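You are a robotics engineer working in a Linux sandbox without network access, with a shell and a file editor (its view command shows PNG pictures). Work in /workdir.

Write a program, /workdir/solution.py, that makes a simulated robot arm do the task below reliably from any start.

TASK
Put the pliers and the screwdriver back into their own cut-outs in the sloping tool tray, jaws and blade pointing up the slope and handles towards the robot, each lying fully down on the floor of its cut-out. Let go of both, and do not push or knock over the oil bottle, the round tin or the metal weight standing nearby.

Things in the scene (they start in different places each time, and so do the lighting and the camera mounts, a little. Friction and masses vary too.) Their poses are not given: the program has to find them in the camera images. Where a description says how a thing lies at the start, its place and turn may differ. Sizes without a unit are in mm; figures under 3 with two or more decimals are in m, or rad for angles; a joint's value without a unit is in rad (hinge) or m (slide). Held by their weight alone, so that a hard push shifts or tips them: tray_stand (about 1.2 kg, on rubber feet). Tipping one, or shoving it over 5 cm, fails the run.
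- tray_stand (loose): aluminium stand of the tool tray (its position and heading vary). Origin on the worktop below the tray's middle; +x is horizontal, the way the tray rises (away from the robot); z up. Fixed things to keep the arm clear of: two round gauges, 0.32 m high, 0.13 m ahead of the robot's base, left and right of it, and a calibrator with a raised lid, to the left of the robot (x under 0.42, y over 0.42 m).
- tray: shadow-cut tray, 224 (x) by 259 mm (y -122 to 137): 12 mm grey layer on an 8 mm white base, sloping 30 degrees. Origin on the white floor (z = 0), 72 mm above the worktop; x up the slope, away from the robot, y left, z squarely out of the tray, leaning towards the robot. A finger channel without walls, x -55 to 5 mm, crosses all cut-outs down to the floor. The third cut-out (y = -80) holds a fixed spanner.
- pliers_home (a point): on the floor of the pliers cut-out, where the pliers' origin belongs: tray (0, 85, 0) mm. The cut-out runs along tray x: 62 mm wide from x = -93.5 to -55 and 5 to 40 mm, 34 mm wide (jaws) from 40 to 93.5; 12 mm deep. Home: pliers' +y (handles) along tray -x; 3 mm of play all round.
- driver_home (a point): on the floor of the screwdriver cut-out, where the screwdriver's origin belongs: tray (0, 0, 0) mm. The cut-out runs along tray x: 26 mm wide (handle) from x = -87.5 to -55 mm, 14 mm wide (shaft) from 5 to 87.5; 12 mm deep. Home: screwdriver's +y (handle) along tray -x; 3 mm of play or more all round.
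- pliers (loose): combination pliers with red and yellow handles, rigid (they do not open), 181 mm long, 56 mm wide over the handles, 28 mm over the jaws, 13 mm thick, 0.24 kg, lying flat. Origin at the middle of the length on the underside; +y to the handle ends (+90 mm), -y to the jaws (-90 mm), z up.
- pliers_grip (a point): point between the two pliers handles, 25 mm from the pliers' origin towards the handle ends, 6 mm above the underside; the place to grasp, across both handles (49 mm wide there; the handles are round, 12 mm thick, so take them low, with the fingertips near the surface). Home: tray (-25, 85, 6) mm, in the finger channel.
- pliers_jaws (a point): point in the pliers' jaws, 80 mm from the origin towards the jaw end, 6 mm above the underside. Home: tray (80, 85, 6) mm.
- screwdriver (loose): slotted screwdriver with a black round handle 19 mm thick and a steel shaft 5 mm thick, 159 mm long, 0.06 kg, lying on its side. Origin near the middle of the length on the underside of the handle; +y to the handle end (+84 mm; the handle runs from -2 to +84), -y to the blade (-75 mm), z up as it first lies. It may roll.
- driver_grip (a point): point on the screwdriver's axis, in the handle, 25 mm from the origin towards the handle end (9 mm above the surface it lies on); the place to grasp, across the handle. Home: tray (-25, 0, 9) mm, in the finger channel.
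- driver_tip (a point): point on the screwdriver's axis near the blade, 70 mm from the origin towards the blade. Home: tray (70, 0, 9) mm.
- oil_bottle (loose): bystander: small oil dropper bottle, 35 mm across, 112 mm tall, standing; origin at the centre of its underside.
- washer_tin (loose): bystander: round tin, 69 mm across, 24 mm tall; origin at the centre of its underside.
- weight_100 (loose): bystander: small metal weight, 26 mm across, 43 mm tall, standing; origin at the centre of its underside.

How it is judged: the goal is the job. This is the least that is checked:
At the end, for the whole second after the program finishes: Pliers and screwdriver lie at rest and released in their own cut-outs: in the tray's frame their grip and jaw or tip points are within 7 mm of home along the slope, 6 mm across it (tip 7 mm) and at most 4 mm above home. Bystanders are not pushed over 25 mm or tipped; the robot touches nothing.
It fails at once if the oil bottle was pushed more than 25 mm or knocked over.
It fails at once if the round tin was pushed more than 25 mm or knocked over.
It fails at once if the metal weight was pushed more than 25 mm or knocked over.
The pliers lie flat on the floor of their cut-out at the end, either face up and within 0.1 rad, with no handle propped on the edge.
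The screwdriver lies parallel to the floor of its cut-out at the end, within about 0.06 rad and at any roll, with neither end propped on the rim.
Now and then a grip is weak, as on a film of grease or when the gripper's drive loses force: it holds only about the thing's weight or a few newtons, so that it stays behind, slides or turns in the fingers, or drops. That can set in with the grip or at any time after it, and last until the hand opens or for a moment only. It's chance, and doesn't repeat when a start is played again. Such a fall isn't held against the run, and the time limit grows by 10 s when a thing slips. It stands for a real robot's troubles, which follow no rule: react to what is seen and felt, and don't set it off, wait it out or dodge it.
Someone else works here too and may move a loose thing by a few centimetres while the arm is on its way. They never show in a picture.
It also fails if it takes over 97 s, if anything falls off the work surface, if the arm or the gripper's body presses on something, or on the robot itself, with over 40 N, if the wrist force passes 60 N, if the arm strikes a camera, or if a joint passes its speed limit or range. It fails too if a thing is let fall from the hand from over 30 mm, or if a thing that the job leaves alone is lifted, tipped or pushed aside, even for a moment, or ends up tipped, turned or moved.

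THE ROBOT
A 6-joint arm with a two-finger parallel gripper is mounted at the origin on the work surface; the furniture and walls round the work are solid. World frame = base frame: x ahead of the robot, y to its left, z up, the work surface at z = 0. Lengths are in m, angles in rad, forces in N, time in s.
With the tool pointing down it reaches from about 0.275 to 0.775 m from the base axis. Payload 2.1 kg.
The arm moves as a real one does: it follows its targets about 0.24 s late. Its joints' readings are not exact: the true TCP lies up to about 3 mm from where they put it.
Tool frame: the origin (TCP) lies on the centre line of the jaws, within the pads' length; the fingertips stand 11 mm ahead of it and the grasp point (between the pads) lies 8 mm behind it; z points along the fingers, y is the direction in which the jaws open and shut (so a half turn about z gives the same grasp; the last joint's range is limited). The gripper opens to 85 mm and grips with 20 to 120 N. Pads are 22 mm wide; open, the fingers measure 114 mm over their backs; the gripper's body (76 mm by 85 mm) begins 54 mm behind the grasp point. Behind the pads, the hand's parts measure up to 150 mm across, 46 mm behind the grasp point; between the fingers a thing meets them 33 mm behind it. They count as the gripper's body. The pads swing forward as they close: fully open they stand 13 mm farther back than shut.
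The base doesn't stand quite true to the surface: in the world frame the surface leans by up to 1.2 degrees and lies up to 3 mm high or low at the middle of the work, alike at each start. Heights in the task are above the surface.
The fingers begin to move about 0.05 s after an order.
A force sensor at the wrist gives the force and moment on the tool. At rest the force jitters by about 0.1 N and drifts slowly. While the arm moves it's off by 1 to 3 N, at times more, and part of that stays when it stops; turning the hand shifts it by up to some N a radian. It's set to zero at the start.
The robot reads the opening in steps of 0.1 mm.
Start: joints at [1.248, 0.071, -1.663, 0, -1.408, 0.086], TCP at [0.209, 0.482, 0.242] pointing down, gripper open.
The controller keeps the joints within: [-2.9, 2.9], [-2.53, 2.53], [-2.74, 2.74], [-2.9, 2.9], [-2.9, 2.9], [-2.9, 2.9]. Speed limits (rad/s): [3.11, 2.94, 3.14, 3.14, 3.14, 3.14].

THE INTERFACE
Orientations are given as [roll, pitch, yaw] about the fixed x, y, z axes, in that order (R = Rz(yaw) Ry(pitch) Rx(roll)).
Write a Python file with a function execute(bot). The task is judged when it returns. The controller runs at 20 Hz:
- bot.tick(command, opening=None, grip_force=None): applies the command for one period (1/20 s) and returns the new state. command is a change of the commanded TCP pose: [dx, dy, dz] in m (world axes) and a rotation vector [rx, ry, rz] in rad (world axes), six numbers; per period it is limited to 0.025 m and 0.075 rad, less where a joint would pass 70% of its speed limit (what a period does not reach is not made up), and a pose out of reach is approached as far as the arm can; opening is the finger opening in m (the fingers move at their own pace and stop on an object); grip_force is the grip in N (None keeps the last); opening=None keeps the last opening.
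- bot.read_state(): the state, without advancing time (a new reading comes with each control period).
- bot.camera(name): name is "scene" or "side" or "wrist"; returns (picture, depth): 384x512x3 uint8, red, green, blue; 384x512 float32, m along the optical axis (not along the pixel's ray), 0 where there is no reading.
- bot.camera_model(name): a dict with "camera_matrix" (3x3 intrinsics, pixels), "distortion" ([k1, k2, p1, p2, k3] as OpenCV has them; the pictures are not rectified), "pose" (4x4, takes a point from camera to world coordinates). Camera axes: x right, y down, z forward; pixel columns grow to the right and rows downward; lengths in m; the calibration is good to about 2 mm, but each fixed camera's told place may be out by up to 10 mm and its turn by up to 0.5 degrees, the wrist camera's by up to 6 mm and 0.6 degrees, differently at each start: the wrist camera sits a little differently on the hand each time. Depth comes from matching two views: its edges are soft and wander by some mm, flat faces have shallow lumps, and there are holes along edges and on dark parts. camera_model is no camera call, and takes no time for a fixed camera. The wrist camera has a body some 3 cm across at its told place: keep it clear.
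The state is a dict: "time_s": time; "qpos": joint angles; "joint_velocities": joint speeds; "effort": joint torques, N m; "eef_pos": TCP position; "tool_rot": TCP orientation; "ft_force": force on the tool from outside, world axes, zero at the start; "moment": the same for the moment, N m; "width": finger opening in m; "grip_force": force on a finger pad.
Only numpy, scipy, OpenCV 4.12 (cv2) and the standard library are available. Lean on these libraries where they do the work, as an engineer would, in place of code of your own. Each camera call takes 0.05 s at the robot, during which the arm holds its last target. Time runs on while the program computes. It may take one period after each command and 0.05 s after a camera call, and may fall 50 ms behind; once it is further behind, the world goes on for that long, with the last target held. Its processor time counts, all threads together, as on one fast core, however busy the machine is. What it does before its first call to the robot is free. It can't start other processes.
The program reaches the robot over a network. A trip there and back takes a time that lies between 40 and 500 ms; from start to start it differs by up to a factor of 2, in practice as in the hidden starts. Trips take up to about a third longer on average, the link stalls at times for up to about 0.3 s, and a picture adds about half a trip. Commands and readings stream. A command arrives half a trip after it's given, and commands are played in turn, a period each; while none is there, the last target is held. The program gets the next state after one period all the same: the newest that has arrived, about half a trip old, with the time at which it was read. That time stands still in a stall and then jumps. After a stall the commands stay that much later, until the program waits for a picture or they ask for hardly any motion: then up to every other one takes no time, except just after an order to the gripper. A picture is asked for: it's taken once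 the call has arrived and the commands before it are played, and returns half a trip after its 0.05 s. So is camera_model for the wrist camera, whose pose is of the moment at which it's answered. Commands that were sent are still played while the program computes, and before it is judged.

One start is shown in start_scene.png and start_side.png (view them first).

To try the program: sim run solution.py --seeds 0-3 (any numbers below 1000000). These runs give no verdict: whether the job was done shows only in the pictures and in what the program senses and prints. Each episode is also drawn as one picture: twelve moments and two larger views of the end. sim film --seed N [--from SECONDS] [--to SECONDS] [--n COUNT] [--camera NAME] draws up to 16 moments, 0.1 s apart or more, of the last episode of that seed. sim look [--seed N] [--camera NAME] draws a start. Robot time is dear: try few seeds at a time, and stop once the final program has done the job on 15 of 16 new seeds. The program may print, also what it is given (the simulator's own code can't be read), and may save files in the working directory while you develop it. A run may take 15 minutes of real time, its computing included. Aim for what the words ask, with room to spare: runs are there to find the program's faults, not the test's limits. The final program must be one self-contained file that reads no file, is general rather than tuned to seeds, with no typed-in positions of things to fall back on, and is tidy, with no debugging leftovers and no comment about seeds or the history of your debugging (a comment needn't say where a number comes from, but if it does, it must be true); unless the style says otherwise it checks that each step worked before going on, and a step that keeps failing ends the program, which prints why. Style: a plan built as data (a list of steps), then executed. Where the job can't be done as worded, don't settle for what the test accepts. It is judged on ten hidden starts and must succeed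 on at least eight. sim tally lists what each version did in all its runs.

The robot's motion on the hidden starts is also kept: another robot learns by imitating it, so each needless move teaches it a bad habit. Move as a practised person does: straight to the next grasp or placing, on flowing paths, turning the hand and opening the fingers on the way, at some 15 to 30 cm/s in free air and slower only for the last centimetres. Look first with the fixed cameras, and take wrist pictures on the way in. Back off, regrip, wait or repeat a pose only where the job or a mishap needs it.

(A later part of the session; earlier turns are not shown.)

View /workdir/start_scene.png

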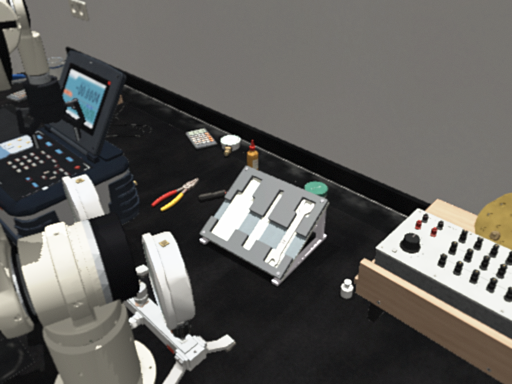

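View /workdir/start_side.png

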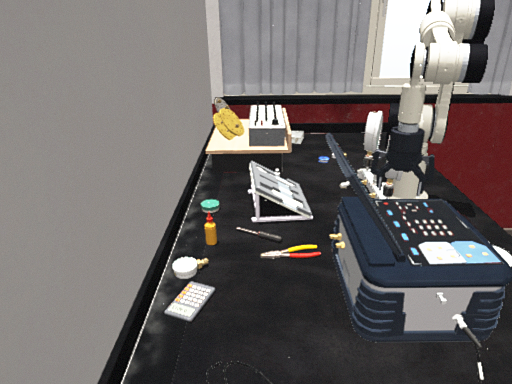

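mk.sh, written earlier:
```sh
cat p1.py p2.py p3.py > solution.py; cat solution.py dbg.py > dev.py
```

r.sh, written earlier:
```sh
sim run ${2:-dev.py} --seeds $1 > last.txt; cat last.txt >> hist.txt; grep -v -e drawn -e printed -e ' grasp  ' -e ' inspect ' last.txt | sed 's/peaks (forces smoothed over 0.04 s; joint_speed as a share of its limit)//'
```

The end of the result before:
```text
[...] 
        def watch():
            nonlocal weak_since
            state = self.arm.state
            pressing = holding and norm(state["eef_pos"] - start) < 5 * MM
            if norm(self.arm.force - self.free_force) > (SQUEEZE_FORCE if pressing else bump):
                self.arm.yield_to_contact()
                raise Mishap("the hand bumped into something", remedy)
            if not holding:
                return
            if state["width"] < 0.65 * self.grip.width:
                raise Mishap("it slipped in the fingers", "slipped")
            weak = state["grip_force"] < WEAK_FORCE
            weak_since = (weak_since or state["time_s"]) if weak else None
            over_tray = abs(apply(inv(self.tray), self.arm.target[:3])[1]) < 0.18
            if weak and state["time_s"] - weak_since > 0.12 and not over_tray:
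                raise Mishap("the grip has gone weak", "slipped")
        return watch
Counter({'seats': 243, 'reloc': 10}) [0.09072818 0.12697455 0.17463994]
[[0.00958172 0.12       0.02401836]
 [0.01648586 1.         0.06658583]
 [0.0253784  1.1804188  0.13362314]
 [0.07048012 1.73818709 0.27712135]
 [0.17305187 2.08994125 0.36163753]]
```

```bash
cd /workdir; python - <<'E'
def rep(s,a,b):
    assert s.count(a)==1,a
    return s.replace(a,b)
s=open('p3.py').read()
s=rep(s,'''    def guard(self, remedy, holding=False, bump=BUMP_FORCE):
        """A watch for bumps, and for a failing grip on the tool that is held."""''','''    def guard(self, remedy, holding=False, firmly=False, bump=BUMP_FORCE):
        """A watch for bumps, for the slip of a tool that is held, and for a weak grip if it should be firm.

        Over the tray a weak grip is put up with, as the cut-out is then the nearest place to lay the tool.
        """''')
s=rep(s,'weak = state["grip_force"] < WEAK_FORCE','weak = firmly and state["grip_force"] < WEAK_FORCE')
s=rep(s,'''            watch = self.guard("doubt", holding=True)
            self.travel(expected''','''            watch = self.guard("doubt", holding=True, firmly=True)
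            self.travel(expected''')
open('p3.py','w').write(s)
E
sh mk.sh; cat solution.py injA.py dbg.py > devA.py; sh r.sh 17-18 devA.py | grep -v -e ' close ' -e let_go;  sh r.sh 19-20 | grep -v -e let_go
```

```text
seed 17: ran (42.48 s, 1.84 s of it while the program computed)
  : {'wrist_N': 16.62, 'joint_speed': 0.29}
    log 24
        0.0 survey    tray [559.4  67.2  -2. ] pliers [466.1 298.1   5. ] screwdriver [505.1 496.1  -5. ] bottle [0.713 0.275] mount [ 77.6   3.5 128. ]
        1.1 approach pli at [472.4 301.   -3.4   4.1   0.7  -1. ] grip [-37.1  11.1  20.    0. ] 0.07 | F 3 room 21(1)
        6.4 carry    pli moved [-1.   0.  -1.8  0.6  1.8 -0.2] tray [557.3  57.2  71.5  -3.6 -29.4  -0.7] w 51.4 g 53 | F 22 room 29(1)
       INJECT [16.3  9.2 16.  -2.   0.   0. ]
        8.8 seat     pli  | F 1 room 117(1)
            home? pli [-5.1  7.9  6.3 -0.6 -1.6 14.5] False
    11.2 s, inspect, pliers: it does not lie in its cut-out
            fit [0.33 0.55] [707.3 225.5  -9.7  81.  -18.6  22.8]
            home? pli [-5.2  7.9  6.3 -0.6 -1.6 14.8] False
       11.2 find     pli at [555.9 150.9  73.7  -4.4 -30.9  14.5] grip [-37.1  11.1  20.    0. ] 0.07
            home? pli [-5.3  7.8  6.3 -0.7 -1.6 14.7] False
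       11.6 approach pli at [556.1 150.1  73.4  -4.7 -30.8  14.5] grip [-18.8  11.9  20.    0. ] 0.068 | F 1 room 120(1)
       15.3 carry    pli moved [-2.  -0.2 -1.7  0.5  1.4 -1.6] tray [557.   58.   71.2  -3.6 -29.3  -0.8] w 46.1 g 46 | F 22 room 127(1)
       17.2 seat     pli  | F 1 room 125(1)
            home? pli [-5.4  0.5 -0.7  0.3  0.5 -0.2] True
       19.6 approach scr at [512.4 491.7  -6.   -2.5   0.8  -1.1] grip [-21.4  18.9  19.5  12.7] 0.04 | F 2 room 45(1)
       24.1 carry    scr moved [-0.2  1.3  0.2 -0.8 -0.3 11.7] tray [558.4  57.3  71.3  -3.7 -29.4  -0.7] w 16.8 g 34 | F 9 room 21(1)
       INJECT [-8.6 26.4 16.  -9.8  0.   0. ]
       27.4 seat     scr  | F 1 room 177(2)
            fit [0.19 1.  ] [535.9  54.1  -0.2  -3.2 -33.2  -1. ]
    30.1 s, inspect, screwdriver: it does not lie in its cut-out
            fit [0.57 0.58] [ 607.2  135.7   93.  -169.7   16.4    7.2]
            fit [0.65 0.55] [604.4 143.3  89.8 166.9  18.5  -4.2]
       30.1 find     scr at [333.4  95.6   0.8 -12.3   0.5  -0.9] grip [-21.4  18.9  19.5  12.7] 0.04 | F 2 room 183(2)
       32.2 approach scr at [332.6  93.6   0.6 -12.5   0.5  -1. ] grip [-24.2  13.9  10.    0. ] 0.04 | F 2 room 92(2)
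       36.1 carry    scr moved [-0.1 -0.5 -0.1 -0.3 -0.2 -0.1] tray [558.3  57.7  71.4  -3.8 -29.3  -0.5] w 17.6 g 35 | F 16 room 74(2)
       38.6 seat     scr  | F 1 room 128(2)
            home? scr [-5.2  0.  -0.3 -0.1 -0.4  0. ] True
            home? pli [-5.   0.4 -0.6  0.3  0.4  0. ] True
    Both tools lie in their cut-outs.
seed 18: ran (23.0 s, 1.11 s of it while the program computed)
  : {'wrist_N': 19.19, 'joint_speed': 0.35}; upsets: ['pliers was moved 35 mm at 4.7 s']
    log 25
        0.0 survey    tray [497.9  64.2  -9.5] pliers [603.9 294.9 -15. ] screwdriver [567.9 417.9  -0. ] bottle [0.747 0.302] mount [ 84.6   5.7 127.8]
        1.6 approach pli at [635.8 301.8  -4.7 -13.5   0.6  -0.7] grip [-38.7   8.9   6.    0. ] 0.07 | F 3 room 21(1)
        8.1 carry    pli moved [-0.8  0.1 -1.3  0.2  1.  -0.2] tray [491.2  66.8  71.9 -10.4 -29.3  -0.2] w 52.1 g 52 | F 20 room 26(4)
       INJECT [-13.7  14.1  16.   -0.8   0.    0. ]
       11.4 seat     pli  | F 1 room 11(2)
            fit [0.16 1.  ] [520.6 146.   29.1 -12.9   8.8  35.8]
    14.4 s, inspect, pliers: it does not lie in its cut-out
            fit [0.62 0.36] [307.5 193.5 -10.7 -15.8 -12.2   7.9]
            fit [0.63 0.95] [307.4 193.6 -14.8 -16.3 -15.8   4.1]
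       14.4 find     pli at [320.  188.6   0.8 -14.8   0.6  -0.6] grip [-38.7   8.9   6.    0. ] 0.07 | F 1 room 35(2)
       17.1 approach pli at [318.6 186.3   0.5 -14.8   0.5  -0.8] grip [-38.4   9.6  10.    0. ] 0.07 | F 3 room 46(2)
       21.4 carry    pli moved [0. 0. 0. 0. 0. 0.] tray [491.7  66.4  72.3 -10.2 -29.4  -0.6] w 52.3 g 49
    21.4 s, carry, pliers: there is no clear way for the arm
    Giving up: there is no clear way for the arm.
2 run
seed 19: ran (21.11 s, 1.18 s of it while the program computed)
  : {'wrist_N': 9.93, 'joint_speed': 0.34}
    log 26
        0.0 survey    tray [464.8 101.9  -9.3] pliers [502.  288.9 -10. ] screwdriver [538.  417.9  -0. ] bottle [0.752 0.294] mount [ 82.8   1.5 131.6]
        1.5 approach pli at [490.4 286.5  -2.7 -11.5   0.2  -0.7] | F 2 room 21(1)
    5.5 s, approach, pliers: there is no room for the hand round it
        5.5 approach scr at [528.7 413.2  -4.7   1.5   0.4  -0.7] grip [-23.1  15.   18.    0. ] 0.04 | F 2 room 36(1)
        9.0 close    scr w 17.5 g 36 | F 10 room 27(1)
        9.6 carry    scr moved [-0.5 -0.4 -0.1 -0.1 -0.3 -0. ] tray [476.2  94.4  72.8 -11.  -29.8  -0.4] w 17.5 g 35 | F 12 room 27(1)
       12.8 seat     scr  | F 1 room 95(2)
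            home? scr [-5.2  0.  -0.3  0.6 -0.3  0. ] True
       15.6 approach pli at [490.1 286.6  -2.8 -11.4   0.2  -0.8] | F 2 room 28(1)
    18.1 s, approach, pliers: there is no room for the hand round it
       18.1 approach pli at [489.7 286.7  -2.5 -11.4   0.2  -0.8] | F 0 room 28(1)
    18.8 s, approach, pliers: there is no room for the hand round it
       18.8 approach pli at [489.9 286.5  -2.5 -11.4   0.2  -0.8] | F 0 room 27(1)
    19.6 s, approach, pliers: there is no room for the hand round it
    Giving up: there is no room for the hand round it.
seed 20: ran (26.91 s, 0.62 s of it while the program computed)
  : {'wrist_N': 14.02, 'joint_speed': 0.31}; upsets: ['pliers was moved 26 mm at 3.9 s']
    log 27
        0.0 survey    tray [561.    8.9   0.6] pliers [463.1 304.   15. ] screwdriver [532. 454. -15.] bottle [0.751 0.236] mount [ 80.6   5.2 129.2]
        1.8 approach pli at [434.  325.3  -2.6  14.5   1.1  -0.3] grip [-17.8  12.6  26.    0. ] 0.068 | F 4 room 21(1)
        7.2 close    pli w 45.7 g 46 | F 13 room 16(1)
        7.8 carry    pli moved [-0.9  0.2 -1.2 -0.3  0.6  0.3] tray [557.9  14.3  71.4   0.1 -29.   -0.3] w 45.5 g 46 | F 16 room 12(1)
       10.9 seat     pli  | F 1 room 176(1)
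            home? pli [-5.6  0.  -0.6  0.3  0.5 -0.2] True
       13.8 approach scr at [524.2 455.5  -5.1 -14.5   0.9  -0.6] grip [-22.8  15.3  20.    0. ] 0.04 | F 2 room 46(1)
       18.1 close    scr w 17.5 g 36 | F 9 room 21(1)
       18.7 carry    scr moved [ 0.6  0.2 -0.1  0.3 -0.3  0.1] tray [558.5  14.1  71.8   0.1 -29.   -0.3] w 17.5 g 35 | F 11 room 21(1)
       22.4 seat     scr  | F 1 room 184(3)
            home? scr [-5.4 -0.1 -0.4  0.6 -0.5  0. ] True
            home? pli [-5.3 -0.2 -0.6  0.3  0.4 -0.2] True
    Both tools lie in their cut-outs.
2 run
```

```bash
cd /workdir; cat > v10.py <<'E'
from rp import *
o=[]
for k,i,g,tray in ((26,0,pose(.49,.286,-.003,-.2),pose(.476,.0944,.0728,-11*DEG,-29.8*DEG)),(25,-1,pose(.3186,.1863,.0005,-.26),pose(.4917,.0664,.0723,-10.2*DEG,-29.4*DEG))):
    V,log,pics,models=load(k)
    class B:
        def read_state(s): return log[0][2]
    j=Job(B());j.tray=tray;j.bottle=np.array([.752,.294])
    v=V[i];j.table=find_table(v,np.eye(4));fit=find_tool(PLIERS,v,above_supports(v,j.table,None),g,.05,.5);j.note_lying(PLIERS,fit.frame);c=j.things_around(PLIERS,v);L=j.lying[PLIERS];print(f(L),len(c),f(inv(tray)@L))
    im=v.picture[...,::-1].copy() if hasattr(v,'picture') else [p for p in pics if p[0]=='wrist'][1:][i][1][...,::-1].copy();u,w=v.lens.project(apply(inv(v.camera),c));im[np.int32(w),np.int32(u)]=(0,255,0);o.append(cv2.resize(im,None,fx=1.8,fy=1.8,interpolation=0))
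    if k==26:
        R=[]
        for g in GRIPS[PLIERS]:
            H=np.array([L@pose(z=z)@g.frame for z in (0,.03,.06,.09)]);a=clearances(H,hand_balls(g.opening),FIXTURES).min();b=hand_room(H[:2],g.opening,c).min();R.append((min(a-.008,b),f(g.frame),g.opening,round(a*1e3),round(b*1e3,1),round(clearances((j.home(PLIERS)@pose(z=.065)@g.frame)[None],hand_balls(.06),FIXTURES).min()*1e3)))
        for r in sorted(R,key=lambda r:-r[0])[:14]: print(r[1:])
        P=apply(inv(L),c)*1e3
        for x0 in range(-100,100,20):
            q=P[(P[:,0]>x0)&(P[:,0]<x0+20)&(P[:,1]<0)]
            print(x0,[round(q[q[:,2]>z,1].max()) if (q[:,2]>z).any() else None for z in (5,20,40,50,60,70,80,100)])
    else:
        g=GRIPS[PLIERS][0];held=inv(g.frame);balls=hand_balls(g.width,apply(held,PLIERS.shape.body[::12]-(0,0,.003)))
        print(np.round(clearances(np.array([L@pose(z=z)@g.frame for z in np.arange(0,.07,.01)]+[j.home(PLIERS)@pose(z=.05)@g.frame]),balls,j.standing_blocks()+j.ground_blocks())*1e3))
cv2.imwrite('pics/w.png',np.hstack(o))
E
python v10.py
```

View /workdir/pics/w.png

```text
[490.3 286.5  -2.7 -11.4   0.2  -0.7] 964 [-57.1 191.3 -54.3  -0.4  30.   -1. ]
(array([-38.4,   0. ,   9.6,   0. ,  10. ,   0. ]), 0.061, 13, np.float32(-1.6), 58)
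(array([-30.5,   0. ,   9.6,   0. ,   8. ,   0. ]), 0.07, 10, np.float32(-2.0), 53)
(array([-38.4,   0. ,   9.6,   0. ,  10. ,   0. ]), 0.07, 13, np.float32(-2.2), 58)
(array([-38.2,   0. ,   9.9,   0. ,  12. ,   0. ]), 0.07, 24, np.float32(-2.2), 70)
(array([-37.9,   0. ,  10.2,   0. ,  14. ,   0. ]), 0.07, 36, np.float32(-2.2), 82)
(array([-60.9,   0. ,  10.2,   0. ,  14. ,   0. ]), 0.07, 14, np.float32(-2.5), 62)
(array([-38.2,   0. ,   9.9,   0. ,  12. ,   0. ]), 0.061, 24, np.float32(-2.5), 70)
(array([-37.9,   0. ,  10.2,   0. ,  14. ,   0. ]), 0.061, 36, np.float32(-2.5), 82)
(array([-60.4,   0. ,  10.8,   0. ,  18. ,   0. ]), 0.07, 37, np.float32(-2.5), 85)
(array([-60.7,   0. ,  10.5,   0. ,  16. ,   0. ]), 0.07, 25, np.float32(-2.5), 73)
(array([-30.3,   0. ,   9.9,   0. ,  10. ,   0. ]), 0.07, 21, np.float32(-2.9), 65)
(array([-37.7,   0. ,  10.5,   0. ,  16. ,   0. ]), 0.07, 48, np.float32(-3.0), 94)
(array([-60.1,   0. ,  11.1,   0. ,  20. ,   0. ]), 0.07, 48, np.float32(-3.1), 96)
(array([-60.9,   0. ,  10.2,   0. ,  14. ,   0. ]), 0.061, 14, np.float32(-3.1), 62)
-100 [None, None, None, None, None, None, None, None]
-80 [-57, -57, None, None, None, None, None, None]
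-60 [-56, -56, -56, -57, None, None, None, None]
-40 [-55, -55, -55, -56, None, None, None, None]
-20 [-55, -55, -55, -55, -56, None, None, None]
0 [-55, -55, -55, -55, -55, -56, -62, None]
20 [-54, -54, -54, -54, -54, -54, -54, None]
40 [-54, -54, -54, -54, -54, -54, -54, -55]
60 [-54, -54, -54, -54, -54, -54, -54, -54]
80 [-54, -54, -54, -54, -54, -54, -54, -54]
[318.5 186.3   0.5 -14.8   0.5  -0.8] 212 [-202.2   87.3   31.5   -5.3   29.8   -3.4]
[[111.  98.  14. 167. 352.  12.  -3. 149.]
 [111. 100.  14. 167. 353.   7.   7. 149.]
 [111. 102.  14. 167. 354.   2.  17. 150.]
 [111. 104.  14. 167. 353.   4.  27. 152.]
 [111. 107.  15. 167. 353.  11.  37. 153.]
 [111. 110.  15. 167. 353.  20.  47. 155.]
 [111. 113.  15. 168. 353.  29.  57. 157.]
 [111. 116.  15. 168. 353.  37.  67. 159.]
 [161. 132.  61. 178. 235.  35.  71. 148.]]
```

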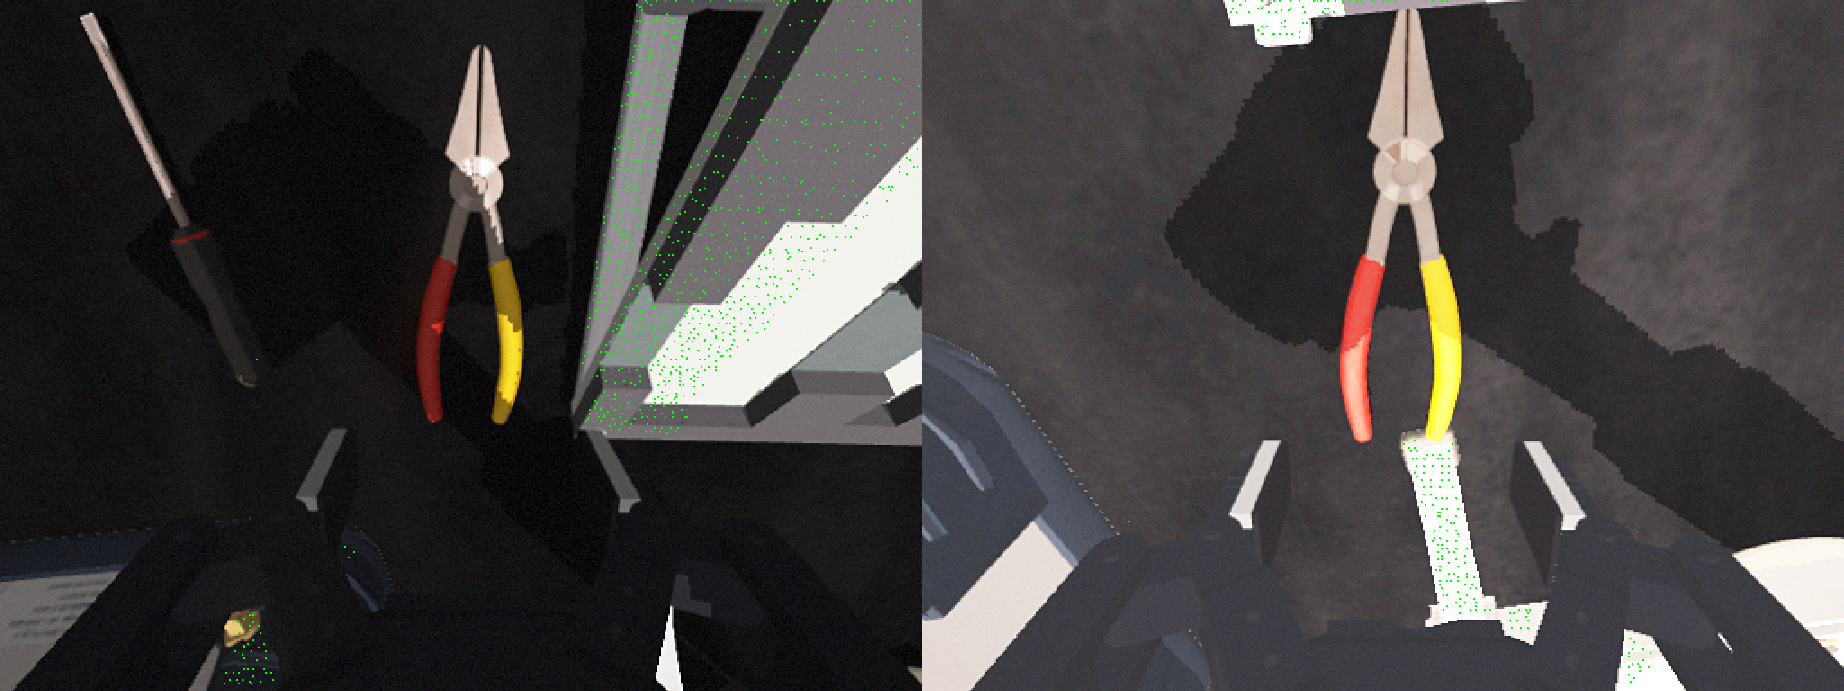

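```bash
cd /workdir; cat > v11.py <<'E'
from rp import *
V,log,pics,models=load(26)
class B:
    def read_state(s): return log[0][2]
j=Job(B());j.tray=pose(.476,.0944,.0728,-11*DEG,-29.8*DEG);j.bottle=np.array([.752,.294])
v=V[0];j.table=find_table(v,np.eye(4));fit=find_tool(PLIERS,v,above_supports(v,j.table,None),pose(.49,.286,-.003,-.2),.05,.5);j.note_lying(PLIERS,fit.frame);c=j.things_around(PLIERS,v);L=j.lying[PLIERS]
for g in GRIPS[PLIERS]:
    a=f(g.frame)
    if abs(a[4]-12)<.1 and a[3]==0 and a[5]==0:
        r=np.array([hand_room((L@g.frame)[None],g.opening,p[None])[0] for p in c]);i=r.argmin()
        print(a[[0,2]],g.opening,round(r[i]*1e3,1),'tool',np.round(apply(inv(L),c[i])*1e3),'hand',np.round(apply(inv(L@g.frame),c[i])*1e3),(r<.002).sum())
P=apply(inv(L),c)*1e3;q=P[(P[:,1]<0)&(P[:,1]>-68)]
print([(x0,round(q[(q[:,0]>x0)&(q[:,0]<x0+10),2].max())) for x0 in range(-90,30,10) if ((q[:,0]>x0)&(q[:,0]<x0+10)).any()])
E
python v11.py; cmp <(cat p1.py p2.py p3.py) solution.py && echo same
```

```text
[-38.2   9.9] 0.07 -2.2 tool [-22. -55.  47.] hand [  8. -55.  40.] 27
[-30.1  10.3] 0.07 -3.9 tool [-10. -61.  56.] hand [ 10. -61.  49.] 35
[-38.2   9.9] 0.061 -2.5 tool [-17. -57.  51.] hand [ 12. -57.  45.] 15
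[-20.   10.8] 0.068 -7.2 tool [ -3. -57.  60.] hand [  6. -57.  52.] 44
[-30.1  10.3] 0.061 -4.1 tool [-11. -58.  54.] hand [ 10. -58.  47.] 20
[-20.   10.8] 0.059 -5.9 tool [ -2. -56.  59.] hand [  7. -56.  51.] 26
[-61.2   9.9] 0.07 -1.4 tool [-46. -56.  47.] hand [  7. -56.  39.] 12
[55.5 13.1] 0.046 -13.6 tool [ 76. -54. 102.] hand [  1. -54.  92.] 98
[-61.2   9.9] 0.061 -1.7 tool [-41. -60.  51.] hand [ 11. -60.  44.] 5
[55.5 13.1] 0.038 -13.6 tool [ 76. -54. 102.] hand [  1. -54.  92.] 98
[(-70, 40), (-60, 45), (-50, 51), (-40, 53), (-30, 50), (-20, 55), (-10, 61), (0, 67), (10, 86), (20, 92)]
same
```

```bash
cd /workdir; python - <<'E'
def rep(s,a,b):
    assert s.count(a)==1,a
    return s.replace(a,b)
s=open('p1.py').read()
a=s.index('# A place to take a tool');b=s.index('@dataclass(frozen=True, eq=False)')
s=s[:a]+'''@dataclass(frozen=True)
class Hold:
    """A place to take a tool."""

    x: float
    width: float         # between the pads when they have closed on it
    openings: tuple      # to go down with, the best first
    cost: float
    y: float = 0.0
    turns: tuple = (0,)  # of the hand from the tool's heading, in degrees
    rolls: tuple = (0,)  # sideways leans of the hand, in degrees


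'''+s[b:]
s=rep(s,"    holds: tuple         # the best first\n","    holds: tuple\n")
a=s.index('PLIERS = Tool');b=s.index('TOOLS = ')
s=s[:a]+'''PLIERS = Tool(
    "pliers", Shape(draw_pliers, 105 * MM, rim=8 * MM, most_turn=np.pi),
    home_y=0.085, tip_x=0.0905, axis_z=0.006, round=False, full_score=1.4, force=50.0, tip_gap=0.3 * MM,
    holds=(Hold(-0.039, 0.052, (0.070, 0.061), cost=0),                                     # both handles
           Hold(-0.031, 0.050, (0.070, 0.061), cost=0.8),
           Hold(-0.021, 0.047, (0.068, 0.059), cost=1.8),
           Hold(-0.039, 0.011, (0.026,), cost=3, y=0.021, turns=(-4,), rolls=(0, -8)),      # one handle
           Hold(-0.039, 0.011, (0.026,), cost=3, y=-0.021, turns=(4,), rolls=(0, 8)),
           Hold(-0.068, 0.011, (0.026,), cost=0, y=0.021, turns=(5,), rolls=(0, -8)),
           Hold(0.054, 0.026, (0.046, 0.038), cost=0, turns=(0, -15, -25), rolls=(0, 5))))  # the jaws
DRIVER = Tool(
    "screwdriver", Shape(draw_driver, 100 * MM, rim=10 * MM, most_turn=np.pi),
    home_y=0.0, tip_x=0.0845, axis_z=0.0093, round=True, full_score=0.85, force=35.0, tip_gap=1 * MM,
    holds=(*(Hold(x, 0.017, (0.040, 0.028), cost, rolls=(0, -6, 6, -12, 12))                # the handle
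             for x, cost in ((-0.025, 0), (-0.014, 1.1), (-0.038, 1.3), (-0.068, 0))),
           *(Hold(x, 0.017, (0.026,), cost=2, rolls=(-18,)) for x in (-0.036, -0.068)),
           Hold(0.025, 0.0035, (0.022,), cost=0, rolls=(0, -10, 10, 20))))                  # the shaft
'''+s[b:]
open('p1.py','w').write(s)
s=open('p2.py').read()
s=rep(s,"frame = pose(hold.x, 0, tool.axis_z,","frame = pose(hold.x, hold.y, tool.axis_z,")
s=rep(s,'''            cost = (abs(lean - 10) / 12 + (max(lean - 20, 0) / 3) ** 2 + (roll / 8) ** 2 + (turn / 15) ** 2
                    + hold.openings.index(opening) + (abs(hold.x - tool.holds[0].x) / 0.01 if seats else 15))''','''            cost = (hold.cost + hold.openings.index(opening) + (0 if seats else 15)
                    + abs(lean - 10) / 12 + (max(lean - 20, 0) / 3) ** 2 + (roll / 8) ** 2 + (turn / 15) ** 2)''')
s=rep(s,"hand_balls(grips[0].opening), blocks)","hand_balls(widest), blocks)")
s=rep(s,"        frames = np.array([grip.frame for grip in grips])\n","        frames, widest = np.array([grip.frame for grip in grips]), max(grip.opening for grip in grips)\n")
s=rep(s,"    least = np.minimum(at_ends.min(axis=0) - 6 * MM, 8 * MM)\n","    on_way_out = room(np.linspace(start, start + 0.7 * leave, 8))\n    least = np.minimum(np.vstack([at_ends, on_way_out]).min(axis=0) - 6 * MM, 8 * MM)\n")
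open('p2.py','w').write(s)
E
sh mk.sh; cat > fe.py <<'E'
from rp import *
import re,time
def gap(tool,L,tray):
    B=pose(*tray[:2,3],yaw=vector_of(tray)[3]);P=apply(inv(B)@L,tool.shape.body);P[:,2]=0;P[:,1]-=.0075
    return box_distance(P,(.11,.1295,1)).min()
seen={}
for blk in re.split(r'(?m)^seed ',open('hist.txt').read())[1:]:
    k=int(blk.split(':')[0]);t=re.search(r'carry .*tray \[([^\]]*)\].* g \d+ \| F',blk);m=re.search(r'approach (\w+) at \[([^\]]*)\]',blk);t=[x for x in re.findall(r'carry .*?tray \[([^\]]*)\]',blk)]
    if t and m and k not in seen:
        a=np.array(t[-1].split(),float);b=np.array(m[2].split(),float);tool=PLIERS if m[1]=='pli' else DRIVER
        seen[k]=(m[1],round(gap(tool,pose(*b[:3]*MM,b[3]*DEG),pose(*a[:3]*MM,*a[3:]*DEG))*1e3))
print(seen)
g=np.arange
top=np.array([(x,y,z) for x in g(-.112,.113,.004) for y in g(.137,.09,-.008) for z in (-.008,.012)]);top[(top[:,0]>-.055)&(top[:,0]<.005)&(top[:,2]>0),2]=0
rail=np.array([(x,.137,z) for x in g(-.11,.12,.005) for z in (.006,.015)]+[(.085,.137,z) for z in g(0,.11,.005)])
rng=np.random.default_rng(1);st=Counter();T=[]
while sum(st.values())<500:
    tool=TOOLS[rng.integers(2)];x,y,yaw=rng.uniform(.47,.62),rng.uniform(.01,.12),rng.uniform(-.21,.21);tray=pose(x,y,.072,yaw,-30*DEG)
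    L=pose(rng.uniform(.43,.61),rng.uniform(.265,.36),0,rng.uniform(-.5,.4));d=gap(tool,L,tray)
    if d<.02: continue
    c=np.vstack([apply(tray,top),apply(pose(x,y,0,yaw),rail)]);t=time.process_time()
    gr=choose_grip(tool,L,tray@pose(y=tool.home_y),list(FIXTURES)+[bottle_block([rng.uniform(.69,.76),rng.uniform(.22,.34)])],c);T.append(time.process_time()-t)
    kind='none' if gr is None else ('reloc' if not gr.seats else 'one' if gr.width==.011 else 'ok');st[tool.name[:3],kind]+=1
    if gr is None: print(tool.name,f(L)[[0,1,3]],f(tray)[[0,1,3]],round(d*1e3))
print(sorted(st.items()),np.percentile(T,[50,95,100]))
E
OMP_NUM_THREADS=1 python fe.py
```

```text
Traceback (most recent call last):
  File "/workdir/fe.py", line 8, in <module>
    k=int(blk.split(':')[0]);t=re.search(r'carry .*tray \[([^\]]*)\].* g \d+ \| F',blk);m=re.search(r'approach (\w+) at \[([^\]]*)\]',blk);t=[x for x in re.findall(r'carry .*?tray \[([^\]]*)\]',blk)]
ValueError: invalid literal for int() with base 10: '4 drawn, picture'
```

```bash
cd /workdir && sh mk.sh; cat fe.py; awk 'length>120' solution.py; wc -l solution.py; cat r.sh
```

```bash
cd /workdir && cat p1.py
```

```bash
cd /workdir && cat p2.py
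```

```bash
cd /workdir && cat p3.py
```

```text
from rp import *
import re,time
def gap(tool,L,tray):
    B=pose(*tray[:2,3],yaw=vector_of(tray)[3]);P=apply(inv(B)@L,tool.shape.body);P[:,2]=0;P[:,1]-=.0075
    return box_distance(P,(.11,.1295,1)).min()
seen={}
for blk in re.split(r'(?m)^seed ',open('hist.txt').read())[1:]:
    k=int(blk.split(':')[0]);t=re.search(r'carry .*tray \[([^\]]*)\].* g \d+ \| F',blk);m=re.search(r'approach (\w+) at \[([^\]]*)\]',blk);t=[x for x in re.findall(r'carry .*?tray \[([^\]]*)\]',blk)]
    if t and m and k not in seen:
        a=np.array(t[-1].split(),float);b=np.array(m[2].split(),float);tool=PLIERS if m[1]=='pli' else DRIVER
        seen[k]=(m[1],round(gap(tool,pose(*b[:3]*MM,b[3]*DEG),pose(*a[:3]*MM,*a[3:]*DEG))*1e3))
print(seen)
g=np.arange
top=np.array([(x,y,z) for x in g(-.112,.113,.004) for y in g(.137,.09,-.008) for z in (-.008,.012)]);top[(top[:,0]>-.055)&(top[:,0]<.005)&(top[:,2]>0),2]=0
rail=np.array([(x,.137,z) for x in g(-.11,.12,.005) for z in (.006,.015)]+[(.085,.137,z) for z in g(0,.11,.005)])
rng=np.random.default_rng(1);st=Counter();T=[]
while sum(st.values())<500:
    tool=TOOLS[rng.integers(2)];x,y,yaw=rng.uniform(.47,.62),rng.uniform(.01,.12),rng.uniform(-.21,.21);tray=pose(x,y,.072,yaw,-30*DEG)
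    L=pose(rng.uniform(.43,.61),rng.uniform(.265,.36),0,rng.uniform(-.5,.4));d=gap(tool,L,tray)
    if d<.02: continue
    c=np.vstack([apply(tray,top),apply(pose(x,y,0,yaw),rail)]);t=time.process_time()
    gr=choose_grip(tool,L,tray@pose(y=tool.home_y),list(FIXTURES)+[bottle_block([rng.uniform(.69,.76),rng.uniform(.22,.34)])],c);T.append(time.process_time()-t)
    kind='none' if gr is None else ('reloc' if not gr.seats else 'one' if gr.width==.011 else 'ok');st[tool.name[:3],kind]+=1
    if gr is None: print(tool.name,f(L)[[0,1,3]],f(tray)[[0,1,3]],round(d*1e3))
print(sorted(st.items()),np.percentile(T,[50,95,100]))
1297 solution.py
sim run ${2:-dev.py} --seeds $1 > last.txt; cat last.txt >> hist.txt; grep -v -e drawn -e printed -e ' grasp  ' -e ' inspect ' last.txt | sed 's/peaks (forces smoothed over 0.04 s; joint_speed as a share of its limit)//'
```

```text
"""Put the pliers and the screwdriver back into their cut-outs in the sloping tray.

The fixed cameras give a first idea of where things are.  The wrist camera, calibrated
against the finger pads, measures each tool from just above it, and later measures the
held tool and the tray in one picture, so that the errors of camera and arm cancel.
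The job is a list of steps; a step that fails names the steps that put it right.

Frames (4x4 matrices, lengths in m unless marked mm):
  hand   origin at the TCP, x to the camera's side, y along the jaws' travel, z to the wrist
  tool   origin on the underside, x to the jaws or the blade, z up
  tray   as in the task, so that a tool at home is only shifted along y
"""
from collections import Counter, namedtuple
from dataclasses import dataclass
from itertools import product

import cv2
import numpy as np
from numpy.linalg import inv, norm
from scipy import fft
from scipy.interpolate import BSpline
from scipy.optimize import least_squares
from scipy.spatial.transform import Rotation

cv2.setNumThreads(1)

MM = 1e-3
DEG = np.pi / 180
UP = np.array([0.0, 0, 1])


# ------------------------------------------------------------------------------ geometry

def frames_of(vectors):
    """Frames from rows of (x, y, z, yaw, pitch, roll)."""
    frames = np.tile(np.eye(4), (len(vectors), 1, 1))
    frames[:, :3, :3] = Rotation.from_euler("ZYX", vectors[:, 3:]).as_matrix()
    frames[:, :3, 3] = vectors[:, :3]
    return frames


def vector_of(frame):
    return np.r_[frame[:3, 3], Rotation.from_matrix(frame[:3, :3]).as_euler("ZYX")]


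def pose(x=0.0, y=0.0, z=0.0, yaw=0.0, pitch=0.0, roll=0.0):
    return frames_of(np.array([[x, y, z, yaw, pitch, roll]], float))[0]


def apply(frame, points):
    return np.asarray(points) @ frame[:3, :3].T + frame[:3, 3]


def apply_each(frames, points):
    """The same points, carried by each of several frames."""
    return np.asarray(points) @ frames[:, :3, :3].transpose(0, 2, 1) + frames[:, None, :3, 3]


def shifted(frame, offset):
    return pose(*offset) @ frame


def box_distance(points, half_size):
    """Signed distance from points to a box about their origin."""
    x, y, z = (np.abs(points[..., axis]) - half_size[axis] for axis in range(3))
    outside = np.sqrt(np.maximum(x, 0) ** 2 + np.maximum(y, 0) ** 2 + np.maximum(z, 0) ** 2)
    return outside + np.minimum(np.maximum(np.maximum(x, y), z), 0)


def upright(origin, normal, heading):
    """The frame with the given z axis whose x axis lies nearest to `heading`."""
    left = np.cross(normal, heading)
    left /= norm(left)
    frame = np.eye(4)
    frame[:3] = np.column_stack([np.cross(left, normal), left, normal, origin])
    return frame


def fit_plane(points, normal, tolerance):
    """Centre and normal of the best filled plane that faces roughly along `normal`."""
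    heights = points @ normal
    counts, edges = np.histogram(heights, np.arange(heights.min(), heights.max() + 6 * MM, 3 * MM))
    near = np.abs(heights - edges[counts.argmax()] - 1.5 * MM) < 2 * tolerance
    for _ in range(6):
        centre = points[near].mean(axis=0)
        axis = np.linalg.eigh(np.cov(points[near].T))[1][:, 0]
        normal = axis * np.sign(axis @ normal)
        near = np.abs((points - centre) @ normal) < tolerance
    return centre, normal


def sample(image, columns, rows):
    """Bilinear samples of an image, zero outside it."""
    return cv2.remap(image, np.float32(columns), np.float32(rows), cv2.INTER_LINEAR)


# -------------------------------------------------------------------------------- shapes

class Shape:
    """A thing as a height field over its own xy plane.

    `draw(x, y)` gives, in mm, the height and the masks of the painted and the steel parts.
    `rim` is the height of the outline that hides what lies behind the thing.
    """

    CELL = 0.5 * MM
    BLURS = (4 * MM, 2 * MM, 0.9 * MM)
    SEARCH_CELL = 3 * MM
    SEARCH_SIZE = 256

    def __init__(self, draw, half_size, rim, most_turn):
        self.half_size, self.rim = half_size, rim
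        self.yaws = np.arange(-most_turn, most_turn + DEG, 5 * DEG)
        steps = round(half_size / self.CELL)
        axis = np.arange(-steps, steps + 1) * self.CELL / MM
        height, paint, steel = (np.float32(a) for a in draw(*np.meshgrid(axis, axis)))
        height *= MM
        self.top = float(height.max())
        self.levels = []                    # height and its slopes, from blurred to sharp
        for blur in self.BLURS:
            soft = cv2.GaussianBlur(height, None, blur / self.CELL)
            slope_y, slope_x = np.gradient(soft, self.CELL)
            self.levels.append(np.float32(np.dstack([soft, slope_x, slope_y])))
        self.distance = cv2.distanceTransform(np.uint8(height == 0), cv2.DIST_L2, 5) * self.CELL
        self.templates = self.make_templates(np.float32(height > 0), paint, steel)
        plan = np.argwhere(height[::8, ::8] > 0)[:, ::-1] * 8 * self.CELL - half_size
        self.body = np.column_stack([plan, np.full(len(plan), rim)])

    def make_templates(self, solid, paint, steel):
        """Spectra of the weights on the cues (solid, painted, bright), one for each yaw."""
        def share(mask):
            return mask / max(mask.sum(), 1)

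        ring = share((self.distance > 3 * MM) & (self.distance < 12 * MM))
        plain = share(solid - paint - steel)
        weights = np.float32(np.dstack([
            (share(paint) + share(steel) + plain) / (1 + steel.any()) - ring,
            0.5 * (share(paint) - plain),
            0.3 * (share(steel) - plain * steel.any())]))
        scale = self.CELL / self.SEARCH_CELL
        weights = cv2.GaussianBlur(weights, None, 0.5 / scale) / scale ** 2
        centre, size = len(weights) // 2, self.SEARCH_SIZE
        templates = []
        for yaw in self.yaws:
            warp = cv2.getRotationMatrix2D((centre, centre), -yaw / DEG, scale)
            warp[:, 2] += size // 2 - centre
            turned = cv2.warpAffine(weights, warp, (size, size)).transpose(2, 0, 1)
            templates.append(fft.rfft2(fft.ifftshift(turned, axes=(1, 2))).conj())
        return templates

    def read(self, field, xy):
        """Values of one of the shape's fields at the points `xy`, clamped to its border."""
        cells = np.clip((xy[..., :2] + self.half_size) / self.CELL, 0, len(field) - 1)
        if cells.ndim == 2:
            return sample(field, cells[None, :, 0], cells[None, :, 1])[0]
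        return sample(field, cells[..., 0], cells[..., 1])


def draw_pliers(x, y):
    y = np.abs(y)
    spine = np.interp(x, [-85, -70, -50, -35, -20, 0, 30], [18.5, 20.7, 22, 21, 18.3, 13.4, 5])
    off_spine = np.hypot(y - spine, np.minimum(x + 85, 0))
    radius = np.interp(x, [-85, -70], [5.3, 6])
    handles = (off_spine < radius) & (x < 5)
    steel = (((off_spine < 4.2) & (x >= 5) & (x < 32)) | (np.hypot(x - 39, y) < 11.5)
             | (y < np.interp(x, [45, 52, 90.5], [8, 14, 3], left=0, right=0)))
    round_top = 6.2 + np.sqrt(np.maximum(radius ** 2 - off_spine ** 2, 0))
    return handles * round_top + steel * np.interp(x, [28, 34], [10, 11]), handles, steel


def draw_driver(x, y):
    radius = np.interp(x, [-84, -81, -72, -52, -36, -14, -3, 2, 2.1, 84.5],
                       [4, 7.5, 9.3, 9.5, 8, 9.2, 9.4, 6.5, 2.5, 2.5], left=0, right=0)
    solid = np.abs(y) < radius
    height = solid * (9.3 + np.sqrt(np.maximum(radius ** 2 - y ** 2, 0)))
    return height, np.zeros_like(solid), solid & (x > 2)


def draw_tray(x, y):
    def box(x_from, x_to, y_middle, width):
        return (x >= x_from) & (x < x_to) & (np.abs(y - y_middle) < width / 2)

    cut = (box(-55, 5, 0, 300) | box(-93.5, 40, 85, 62) | box(40, 93.5, 85, 34)
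           | box(-87.5, 5, 0, 26) | box(5, 87.5, 0, 14)
           | box(-93.5, -55, -80, 41) | box(5, 50, -80, 24) | box(50, 93.5, -80, 41))
    spanner = box(-78, 76, -80, 16) | box(-78, -62, -80, 26) | box(62, 76, -80, 35)
    height = 12 * (box(-112, 112, 7.5, 259) & ~cut) + 8 * spanner
    return height, np.zeros_like(cut), np.zeros_like(cut)


@dataclass(frozen=True)
class Hold:
    """A place to take a tool."""

    x: float
    width: float         # between the pads when they have closed on it
    openings: tuple      # to go down with, the best first
    cost: float
    y: float = 0.0
    turns: tuple = (0,)  # of the hand from the tool's heading, in degrees
    rolls: tuple = (0,)  # sideways leans of the hand, in degrees


@dataclass(frozen=True, eq=False)
class Tool:
    name: str
    shape: Shape
    home_y: float        # of its cut-out, in the tray
    tip_x: float         # of the jaws' or the blade's end
    axis_z: float        # height of the handle's axis
    round: bool          # may be taken and laid down at any roll
    full_score: float    # of a clear match in a fixed camera
    force: float
    tip_gap: float       # between the fingertips and the surface that it lies on
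    holds: tuple


TRAY = Shape(draw_tray, 150 * MM, rim=12 * MM, most_turn=15 * DEG)
TRAY_SLOPE = 30 * DEG
TRAY_HEIGHT = 72 * MM
CHANNEL = (-55 * MM, 5 * MM)

PLIERS = Tool(
    "pliers", Shape(draw_pliers, 105 * MM, rim=8 * MM, most_turn=np.pi),
    home_y=0.085, tip_x=0.0905, axis_z=0.006, round=False, full_score=1.4, force=50.0, tip_gap=0.3 * MM,
    holds=(Hold(-0.039, 0.052, (0.070, 0.061), cost=0),                                     # both handles
           Hold(-0.031, 0.050, (0.070, 0.061), cost=0.8),
           Hold(-0.021, 0.047, (0.068, 0.059), cost=1.8),
           Hold(-0.039, 0.011, (0.026,), cost=3, y=0.021, turns=(-4,), rolls=(0, -8)),      # one handle
           Hold(-0.039, 0.011, (0.026,), cost=3, y=-0.021, turns=(4,), rolls=(0, 8)),
           Hold(-0.068, 0.011, (0.026,), cost=0, y=0.021, turns=(5,), rolls=(0, -8)),
           Hold(0.054, 0.026, (0.046, 0.038), cost=0, turns=(0, -15, -25), rolls=(0, 5))))  # the jaws
DRIVER = Tool(
    "screwdriver", Shape(draw_driver, 100 * MM, rim=10 * MM, most_turn=np.pi),
    home_y=0.0, tip_x=0.0845, axis_z=0.0093, round=True, full_score=0.85, force=35.0, tip_gap=1 * MM,
    holds=(*(Hold(x, 0.017, (0.040, 0.028), cost, rolls=(0, -6, 6, -12, 12))                # the handle
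             for x, cost in ((-0.025, 0), (-0.014, 1.1), (-0.038, 1.3), (-0.068, 0))),
           *(Hold(x, 0.017, (0.026,), cost=2, rolls=(-18,)) for x in (-0.036, -0.068)),
           Hold(0.025, 0.0035, (0.022,), cost=0, rolls=(0, -10, 10, 20))))                  # the shaft
TOOLS = (PLIERS, DRIVER)


def about_axis(tool, x, **turn):
    """A turn of a tool about the point of its axis at `x`."""
    return pose(x, 0, tool.axis_z, **turn) @ pose(-x, 0, -tool.axis_z)


def unrolled(tool, frame, up):
    """A round tool's frame, rolled so that its z axis comes nearest to `up`."""
    if not tool.round:
        return frame
    _, y, z = up @ frame[:3, :3]
    return frame @ about_axis(tool, 0, roll=np.arctan2(-y, z))


# ------------------------------------------------------------------------------- the hand

PAD_HALF = 11 * MM


def tip_reach(width):
    """How far the fingertips stand ahead of the TCP; the pads swing forward as they close."""
    link, pivot = 57.5 * MM, 5.5 * MM
    return 11 * MM + np.sqrt(link ** 2 - (width / 2 - pivot) ** 2) - np.sqrt(link ** 2 - pivot ** 2)


def hand_pose(state):
    roll, pitch, yaw = state["tool_rot"]
    return pose(*state["eef_pos"], yaw, pitch, roll + np.pi)


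# ------------------------------------------------------------------------------ perception

WORK_MIDDLE, WORK_REACH = (0.52, 0.25), 0.28        # the square that is searched for tools


class Lens:
    """A camera's intrinsics and the ray through each of its pixels."""

    def __init__(self, model, size=(384, 512)):
        self.matrix = np.asarray(model["camera_matrix"], float)
        self.distortion = np.asarray(model["distortion"], float)
        rows, columns = np.indices(size, dtype=np.float32)
        flat = cv2.undistortPoints(np.dstack([columns, rows]).reshape(-1, 1, 2),
                                   self.matrix, self.distortion).reshape(*size, 2)
        self.rays = np.dstack([flat, np.ones(size, np.float32)])

    def project(self, points):
        """Columns and rows of points given in the camera's frame."""
        flat = points[..., :2] / np.maximum(points[..., 2:], 0.01)
        k1, k2 = self.distortion[:2]
        r2 = np.minimum((flat ** 2).sum(axis=-1, keepdims=True), 4)
        pixels = flat * (1 + k1 * r2 + k2 * r2 ** 2) * self.matrix.diagonal()[:2] + self.matrix[:2, 2]
        return pixels[..., 0], pixels[..., 1]


class View:
    """One picture with its depth: world points, and how bright and how red or yellow each is."""

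    def __init__(self, picture, depth, lens, camera):
        self.lens, self.camera = lens, camera
        self.in_camera = lens.rays * depth[..., None]
        self.points = self.in_frame(np.eye(4))
        self.valid = depth > 0
        spread = cv2.morphologyEx(depth, cv2.MORPH_GRADIENT, np.ones((3, 3), np.uint8))
        self.smooth = self.valid & (spread < 0.03 * depth)
        red, green, blue = cv2.split(np.float32(picture))
        self.bright = np.clip((np.maximum(red, green) - 60) / 60, 0, 1)
        self.paint = np.clip(4 * ((red - blue) / (red + 30) - 0.25), 0, 1)

    def in_frame(self, frame):
        return cv2.transform(self.in_camera, (inv(frame) @ self.camera)[:3])

    def cut(self, frame, height):
        """Where each pixel's ray cuts a plane of the given height in `frame`."""
        camera = np.float32(inv(frame) @ self.camera)
        rays = cv2.transform(self.lens.rays, camera[:3, :3])
        return camera[:3, 3] + rays * ((height - camera[2, 3]) / np.minimum(rays[..., 2:], -0.05))

    def blank_hand(self, hand, width):
        """Disregard the pixels that show the gripper."""
        x, y, z = cv2.split(self.in_frame(hand))
        x, y = np.abs(x), np.abs(y)
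        fingers = (x < 15 * MM) & (y > width / 2 - 2 * MM) & (y < width / 2 + 16 * MM) & (z > -14 * MM)
        body = (x < 45 * MM) & (y < 80 * MM) & (z > 20 * MM)
        self.valid &= cv2.dilate(np.uint8((fingers | body) & self.valid), np.ones((7, 7), np.uint8)) == 0
        self.smooth &= self.valid


def calibrate_wrist(picture, lens, mount, width):
    """Correct the camera's told place on the hand by the bright side strips of the pads.

    Returns the corrected frame and the contrast along the strips' edges.
    """
    tip, inner, outer = 3.7 * MM - tip_reach(width), width / 2 + 1.9 * MM, width / 2 + 6.6 * MM
    along, across = tip + np.linspace(2, 28, 14) * MM, np.linspace(inner + MM, outer - MM, 14)
    edges = [((inner, z), (1, 0)) for z in along] + [((outer, z), (-1, 0)) for z in along]
    edges += [((y, tip), (0, 2)) for y in across]
    spots = np.array([(PAD_HALF, side * y, z) for (y, z), _ in edges for side in (1, -1)])
    inward = np.array([(0, side * y, z) for _, (y, z) in edges for side in (1, -1)])
    grey = np.float32(cv2.cvtColor(picture, cv2.COLOR_RGB2GRAY))
    shift = np.zeros(3)
    for step, count, gap in ((1.5 * MM, 5, 1.3 * MM), (0.5 * MM, 4, 0.7 * MM), (0.2 * MM, 3, 0.4 * MM)):
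        soft = cv2.GaussianBlur(grey, None, 1.2 * gap / MM)
        shifts = shift + step * (np.indices((2 * count + 1,) * 3).reshape(3, -1).T - count)
        inside, outside = (sample(soft, *lens.project(apply(inv(mount), spots + d - shifts[:, None])))
                           for d in (gap * inward, -gap * inward))
        contrast = ((inside - outside) / (inside + outside + 20)).mean(axis=1)
        shift = shifts[contrast.argmax()]
    return pose(*shift) @ mount, contrast.max()


def find_table(view, guess):
    """The worktop's frame: that of the world, but for a small lean and height."""
    points = view.points[::4, ::4][view.smooth[::4, ::4]]
    points = points[(np.abs(apply(inv(guess), points)[:, 2]) < 25 * MM) & in_work_area(points)]
    if len(points) < 300:
        return guess
    centre, normal = fit_plane(np.float64(points), guess[:3, 2], 3 * MM)
    return upright(normal * (centre @ normal), normal, [1, 0, 0])


def in_work_area(points):
    """Mask of the points over the open part of the worktop."""
    x, y = points[..., 0], points[..., 1]
    return (x > 0.24) & (x < 0.80) & (y > -0.22) & (y < 0.62) & ((x > 0.38) | (y < 0.35))


def search(shape, view, solid, base, reach, turn):
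    """Best match of a shape lying on the xy plane of `base`, near its origin and heading.

    The picture is redrawn as seen squarely from above, and correlated with each template.
    """
    cell, size = shape.SEARCH_CELL, shape.SEARCH_SIZE
    x, y = np.meshgrid(*[np.float32((np.arange(size) - size // 2) * cell)] * 2)
    plane = cv2.transform(np.dstack([x, y, np.full_like(x, shape.rim)]), (inv(view.camera) @ base)[:3])
    solid = np.float32(solid * view.valid)
    cues = sample(cv2.merge([solid, solid * view.paint, solid * view.bright]), *view.lens.project(plane))
    spectrum = fft.rfft2(cues.transpose(2, 0, 1))
    within = np.uint8(np.maximum(np.abs(x), np.abs(y)) <= reach)
    matches = []
    for yaw, template in zip(shape.yaws, shape.templates):
        if abs(yaw) < turn + DEG:
            _, score, _, (column, row) = cv2.minMaxLoc(fft.irfft2((spectrum * template).sum(axis=0)), within)
            matches.append((score, x[row, column], y[row, column], yaw))
    score, x, y, yaw = max(matches)
    return base @ pose(x, y, yaw=yaw), score


def share_in_sight(shape, view, frame):
    columns, rows = view.lens.project(apply(inv(view.camera) @ frame, shape.body))
    return sample(np.uint8(view.valid), columns[None], rows[None]).mean()


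Fit = namedtuple("Fit", "frame agreement coverage")


def refine(shape, view, solid, frame, free_roll=True, most_points=5000):
    """Fit a shape's height field to the depth picture; pixels not `solid` are background.

    `agreement` is the share of the rays at the shape that end on its surface,
    `coverage` the share of the shape that is in sight.
    """
    outline = view.cut(frame, shape.rim)
    chosen = (view.valid & (shape.read(shape.distance, outline) < 12 * MM)
              & (view.in_frame(frame)[..., 2] < shape.top + 12 * MM))
    index = np.flatnonzero(chosen)
    if len(index) < 200:
        return Fit(frame, 0.0, 0.0)
    index = np.random.default_rng(0).choice(index, min(len(index), most_points), replace=False)
    points, is_solid = np.float64(view.points.reshape(-1, 3)[index]), solid.ravel()[index]

    # Robust Gauss-Newton steps in (x, y, z, roll, pitch, yaw), at first only within the plane.
    for level, blur in zip(shape.levels, shape.BLURS):
        free = [0, 1, 5] if level is shape.levels[0] else [0, 1, 2, 4, 5] + ([3] if free_roll else [])
        for _ in range(5):
            local, eye = apply(inv(frame), points), apply(inv(frame), view.camera[:3, 3])
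            rays = (local - eye) / (local[:, 2:] - eye[2])
            z = np.maximum(local[:, 2], 0) * is_solid
            # A ray meets the shape either where it ends, or where it passes the rim.
            hit, grazed = (eye + rays * (h - eye[2])[:, None] for h in (z, np.maximum(z, shape.rim)))
            at_hit, at_rim = shape.read(level, hit), shape.read(level, grazed)
            behind = ((at_rim[:, 0] > at_hit[:, 0]) | (z < 2 * MM))[:, None]
            model, spot = np.where(behind, at_rim, at_hit), np.where(behind, grazed, hit)
            slope = model[:, 1:]
            normals = np.column_stack([-slope, (z > 0) + behind[:, 0] * (slope * rays[:, :2]).sum(axis=1)])
            scale = np.sqrt(1 + (slope ** 2).sum(axis=1))
            errors = (z - model[:, 0]) / scale
            jacobian = np.hstack([normals, np.cross(spot, normals)])[:, free] / scale[:, None]
            weighted = jacobian / ((1 + (errors / (2.5 * blur)) ** 2) ** 2)[:, None]
            damping = np.diag(np.array([1, 1, 1, 0.002, 0.002, 0.002])[free])
            step = np.zeros(6)
            step[free] = np.linalg.solve(weighted.T @ jacobian + damping, weighted.T @ errors)
            frame = frame @ pose(*step[:3], yaw=step[5], pitch=step[4], roll=step[3])

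    on_shape = model[:, 0] > 0.7 * shape.rim
    if not on_shape.any():
        return Fit(frame, 0.0, 0.0)
    return Fit(frame, np.mean(np.abs(errors[on_shape]) < 3 * MM), share_in_sight(shape, view, frame))


def sketch_tray(view, table):
    """Rough frame of the tray: the largest bright patch with a slope of about 30 degrees."""
    local = view.in_frame(table)
    soft = cv2.blur(local, (7, 7))
    normals = np.cross(cv2.Sobel(soft, -1, 0, 1), cv2.Sobel(soft, -1, 1, 0))
    normals /= norm(normals, axis=2, keepdims=True) + 1e-12
    patch = (view.smooth & in_work_area(view.points) & (view.bright > 0.3)
             & (local[..., 2] > 15 * MM) & (local[..., 2] < 160 * MM))
    count, labels = cv2.connectedComponents(np.uint8(patch))
    sloping = patch & (np.abs(normals[..., 2] - np.cos(TRAY_SLOPE)) < 0.08)
    if sloping.sum() < 500:
        return None
    sloping &= labels == np.bincount(labels[sloping], minlength=count).argmax()
    normal = np.median(normals[sloping], axis=0)
    centre, normal = fit_plane(np.float64(local[sloping]), normal / norm(normal), 4 * MM)
    frame = pose(*centre, yaw=np.arctan2(-normal[1], -normal[0]), pitch=-TRAY_SLOPE) @ pose(z=-TRAY.top)
    return table @ frame @ pose(x=(TRAY_HEIGHT - frame[2, 3]) / np.sin(TRAY_SLOPE))


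def find_tray(view, guess, enough=0.8):
    """Fit the tray, which may lie some centimetres from `guess`."""
    local = apply(inv(guess), view.points[::3, ::3][view.smooth[::3, ::3] & (view.bright[::3, ::3] > 0.3)])
    local = local[(np.abs(local) < (0.16, 0.19, 0.045)).all(axis=1)]
    if len(local) < 200:
        return Fit(guess, 0.0, 0.0)
    fits = []
    centre, normal = fit_plane(local, UP, 3 * MM)
    for drop in (TRAY.top, 0.0):        # the plane found is the top layer or else the floor
        base = guess @ upright(normal * (centre @ normal - drop), normal, [1, 0, 0])
        height = view.in_frame(base)[..., 2]
        frame, _ = search(TRAY, view, np.abs(height - TRAY.top) < 5 * MM, base, 70 * MM, 15 * DEG)
        fits.append(refine(TRAY, view, height > -4 * MM, frame))
        if fits[-1].agreement > enough:
            break
    return max(fits, key=lambda fit: fit.agreement)


def sketch_tools(view, table, tray):
    """Rough frames of the tools on the worktop, from a fixed camera, with their scores."""
    height = view.in_frame(table)[..., 2]
    beneath_tray = pose(*tray[:2, 3], yaw=vector_of(tray)[3]) @ pose(y=7.5 * MM)
    solid = np.maximum(np.clip((height - 3 * MM) / (5 * MM), 0, 1), view.bright)
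    solid *= (height < 30 * MM) & in_work_area(view.points)
    solid *= (np.abs(view.in_frame(beneath_tray)[..., :2]) > (0.125, 0.14)).any(axis=2)
    found = {}
    for tool in TOOLS:
        frame, score = search(tool.shape, view, solid, table @ pose(*WORK_MIDDLE), WORK_REACH, np.pi)
        found[tool] = frame, score / tool.full_score
        if score > 0.5 * tool.full_score:
            solid *= tool.shape.read(tool.shape.distance, view.in_frame(frame)) > 8 * MM
    return found


def sketch_bottle(view, table):
    """Where the oil bottle stands: the only orange thing well above the worktop."""
    height = view.in_frame(table)[..., 2]
    body = view.smooth & (view.paint > 0.9) & (height > 30 * MM) & (height < 80 * MM)
    body &= in_work_area(view.points) & (view.points[..., 0] > 0.45)
    if body.sum() < 15:
        return None
    face = np.median(view.points[body], axis=0)[:2]
    away = face - view.camera[:2, 3]
    return face + 12 * MM * away / norm(away)


def above_supports(view, table, tray, by=3 * MM):
    """Mask of what stands out from the worktop and, if its frame is given, from the tray."""
    solid = view.in_frame(table)[..., 2] > by
    if tray is not None:
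        local = view.in_frame(tray)
        gap = np.minimum(TRAY.read(TRAY.distance, local), TRAY.read(TRAY.distance, view.cut(tray, TRAY.top)))
        surface = np.where(gap < 2.5 * MM, TRAY.top, 0)
        solid &= ((local[..., 2] > surface + by)
                  | (np.abs(local[..., 0]) > 0.12) | (np.abs(local[..., 1] - 7.5 * MM) > 0.138))
    return solid


def find_tool(tool, view, solid, base, reach, turn):
    """Fit a tool that lies on or near the xy plane of `base`."""
    height = view.in_frame(base)[..., 2]
    frame, _ = search(tool.shape, view, solid & (np.abs(height - 10 * MM) < 20 * MM), base, reach, turn)
    return refine(tool.shape, view, solid, frame, free_roll=not tool.round)


def is_good(fit):
    return fit.agreement > 0.75 and fit.coverage > 0.3
```

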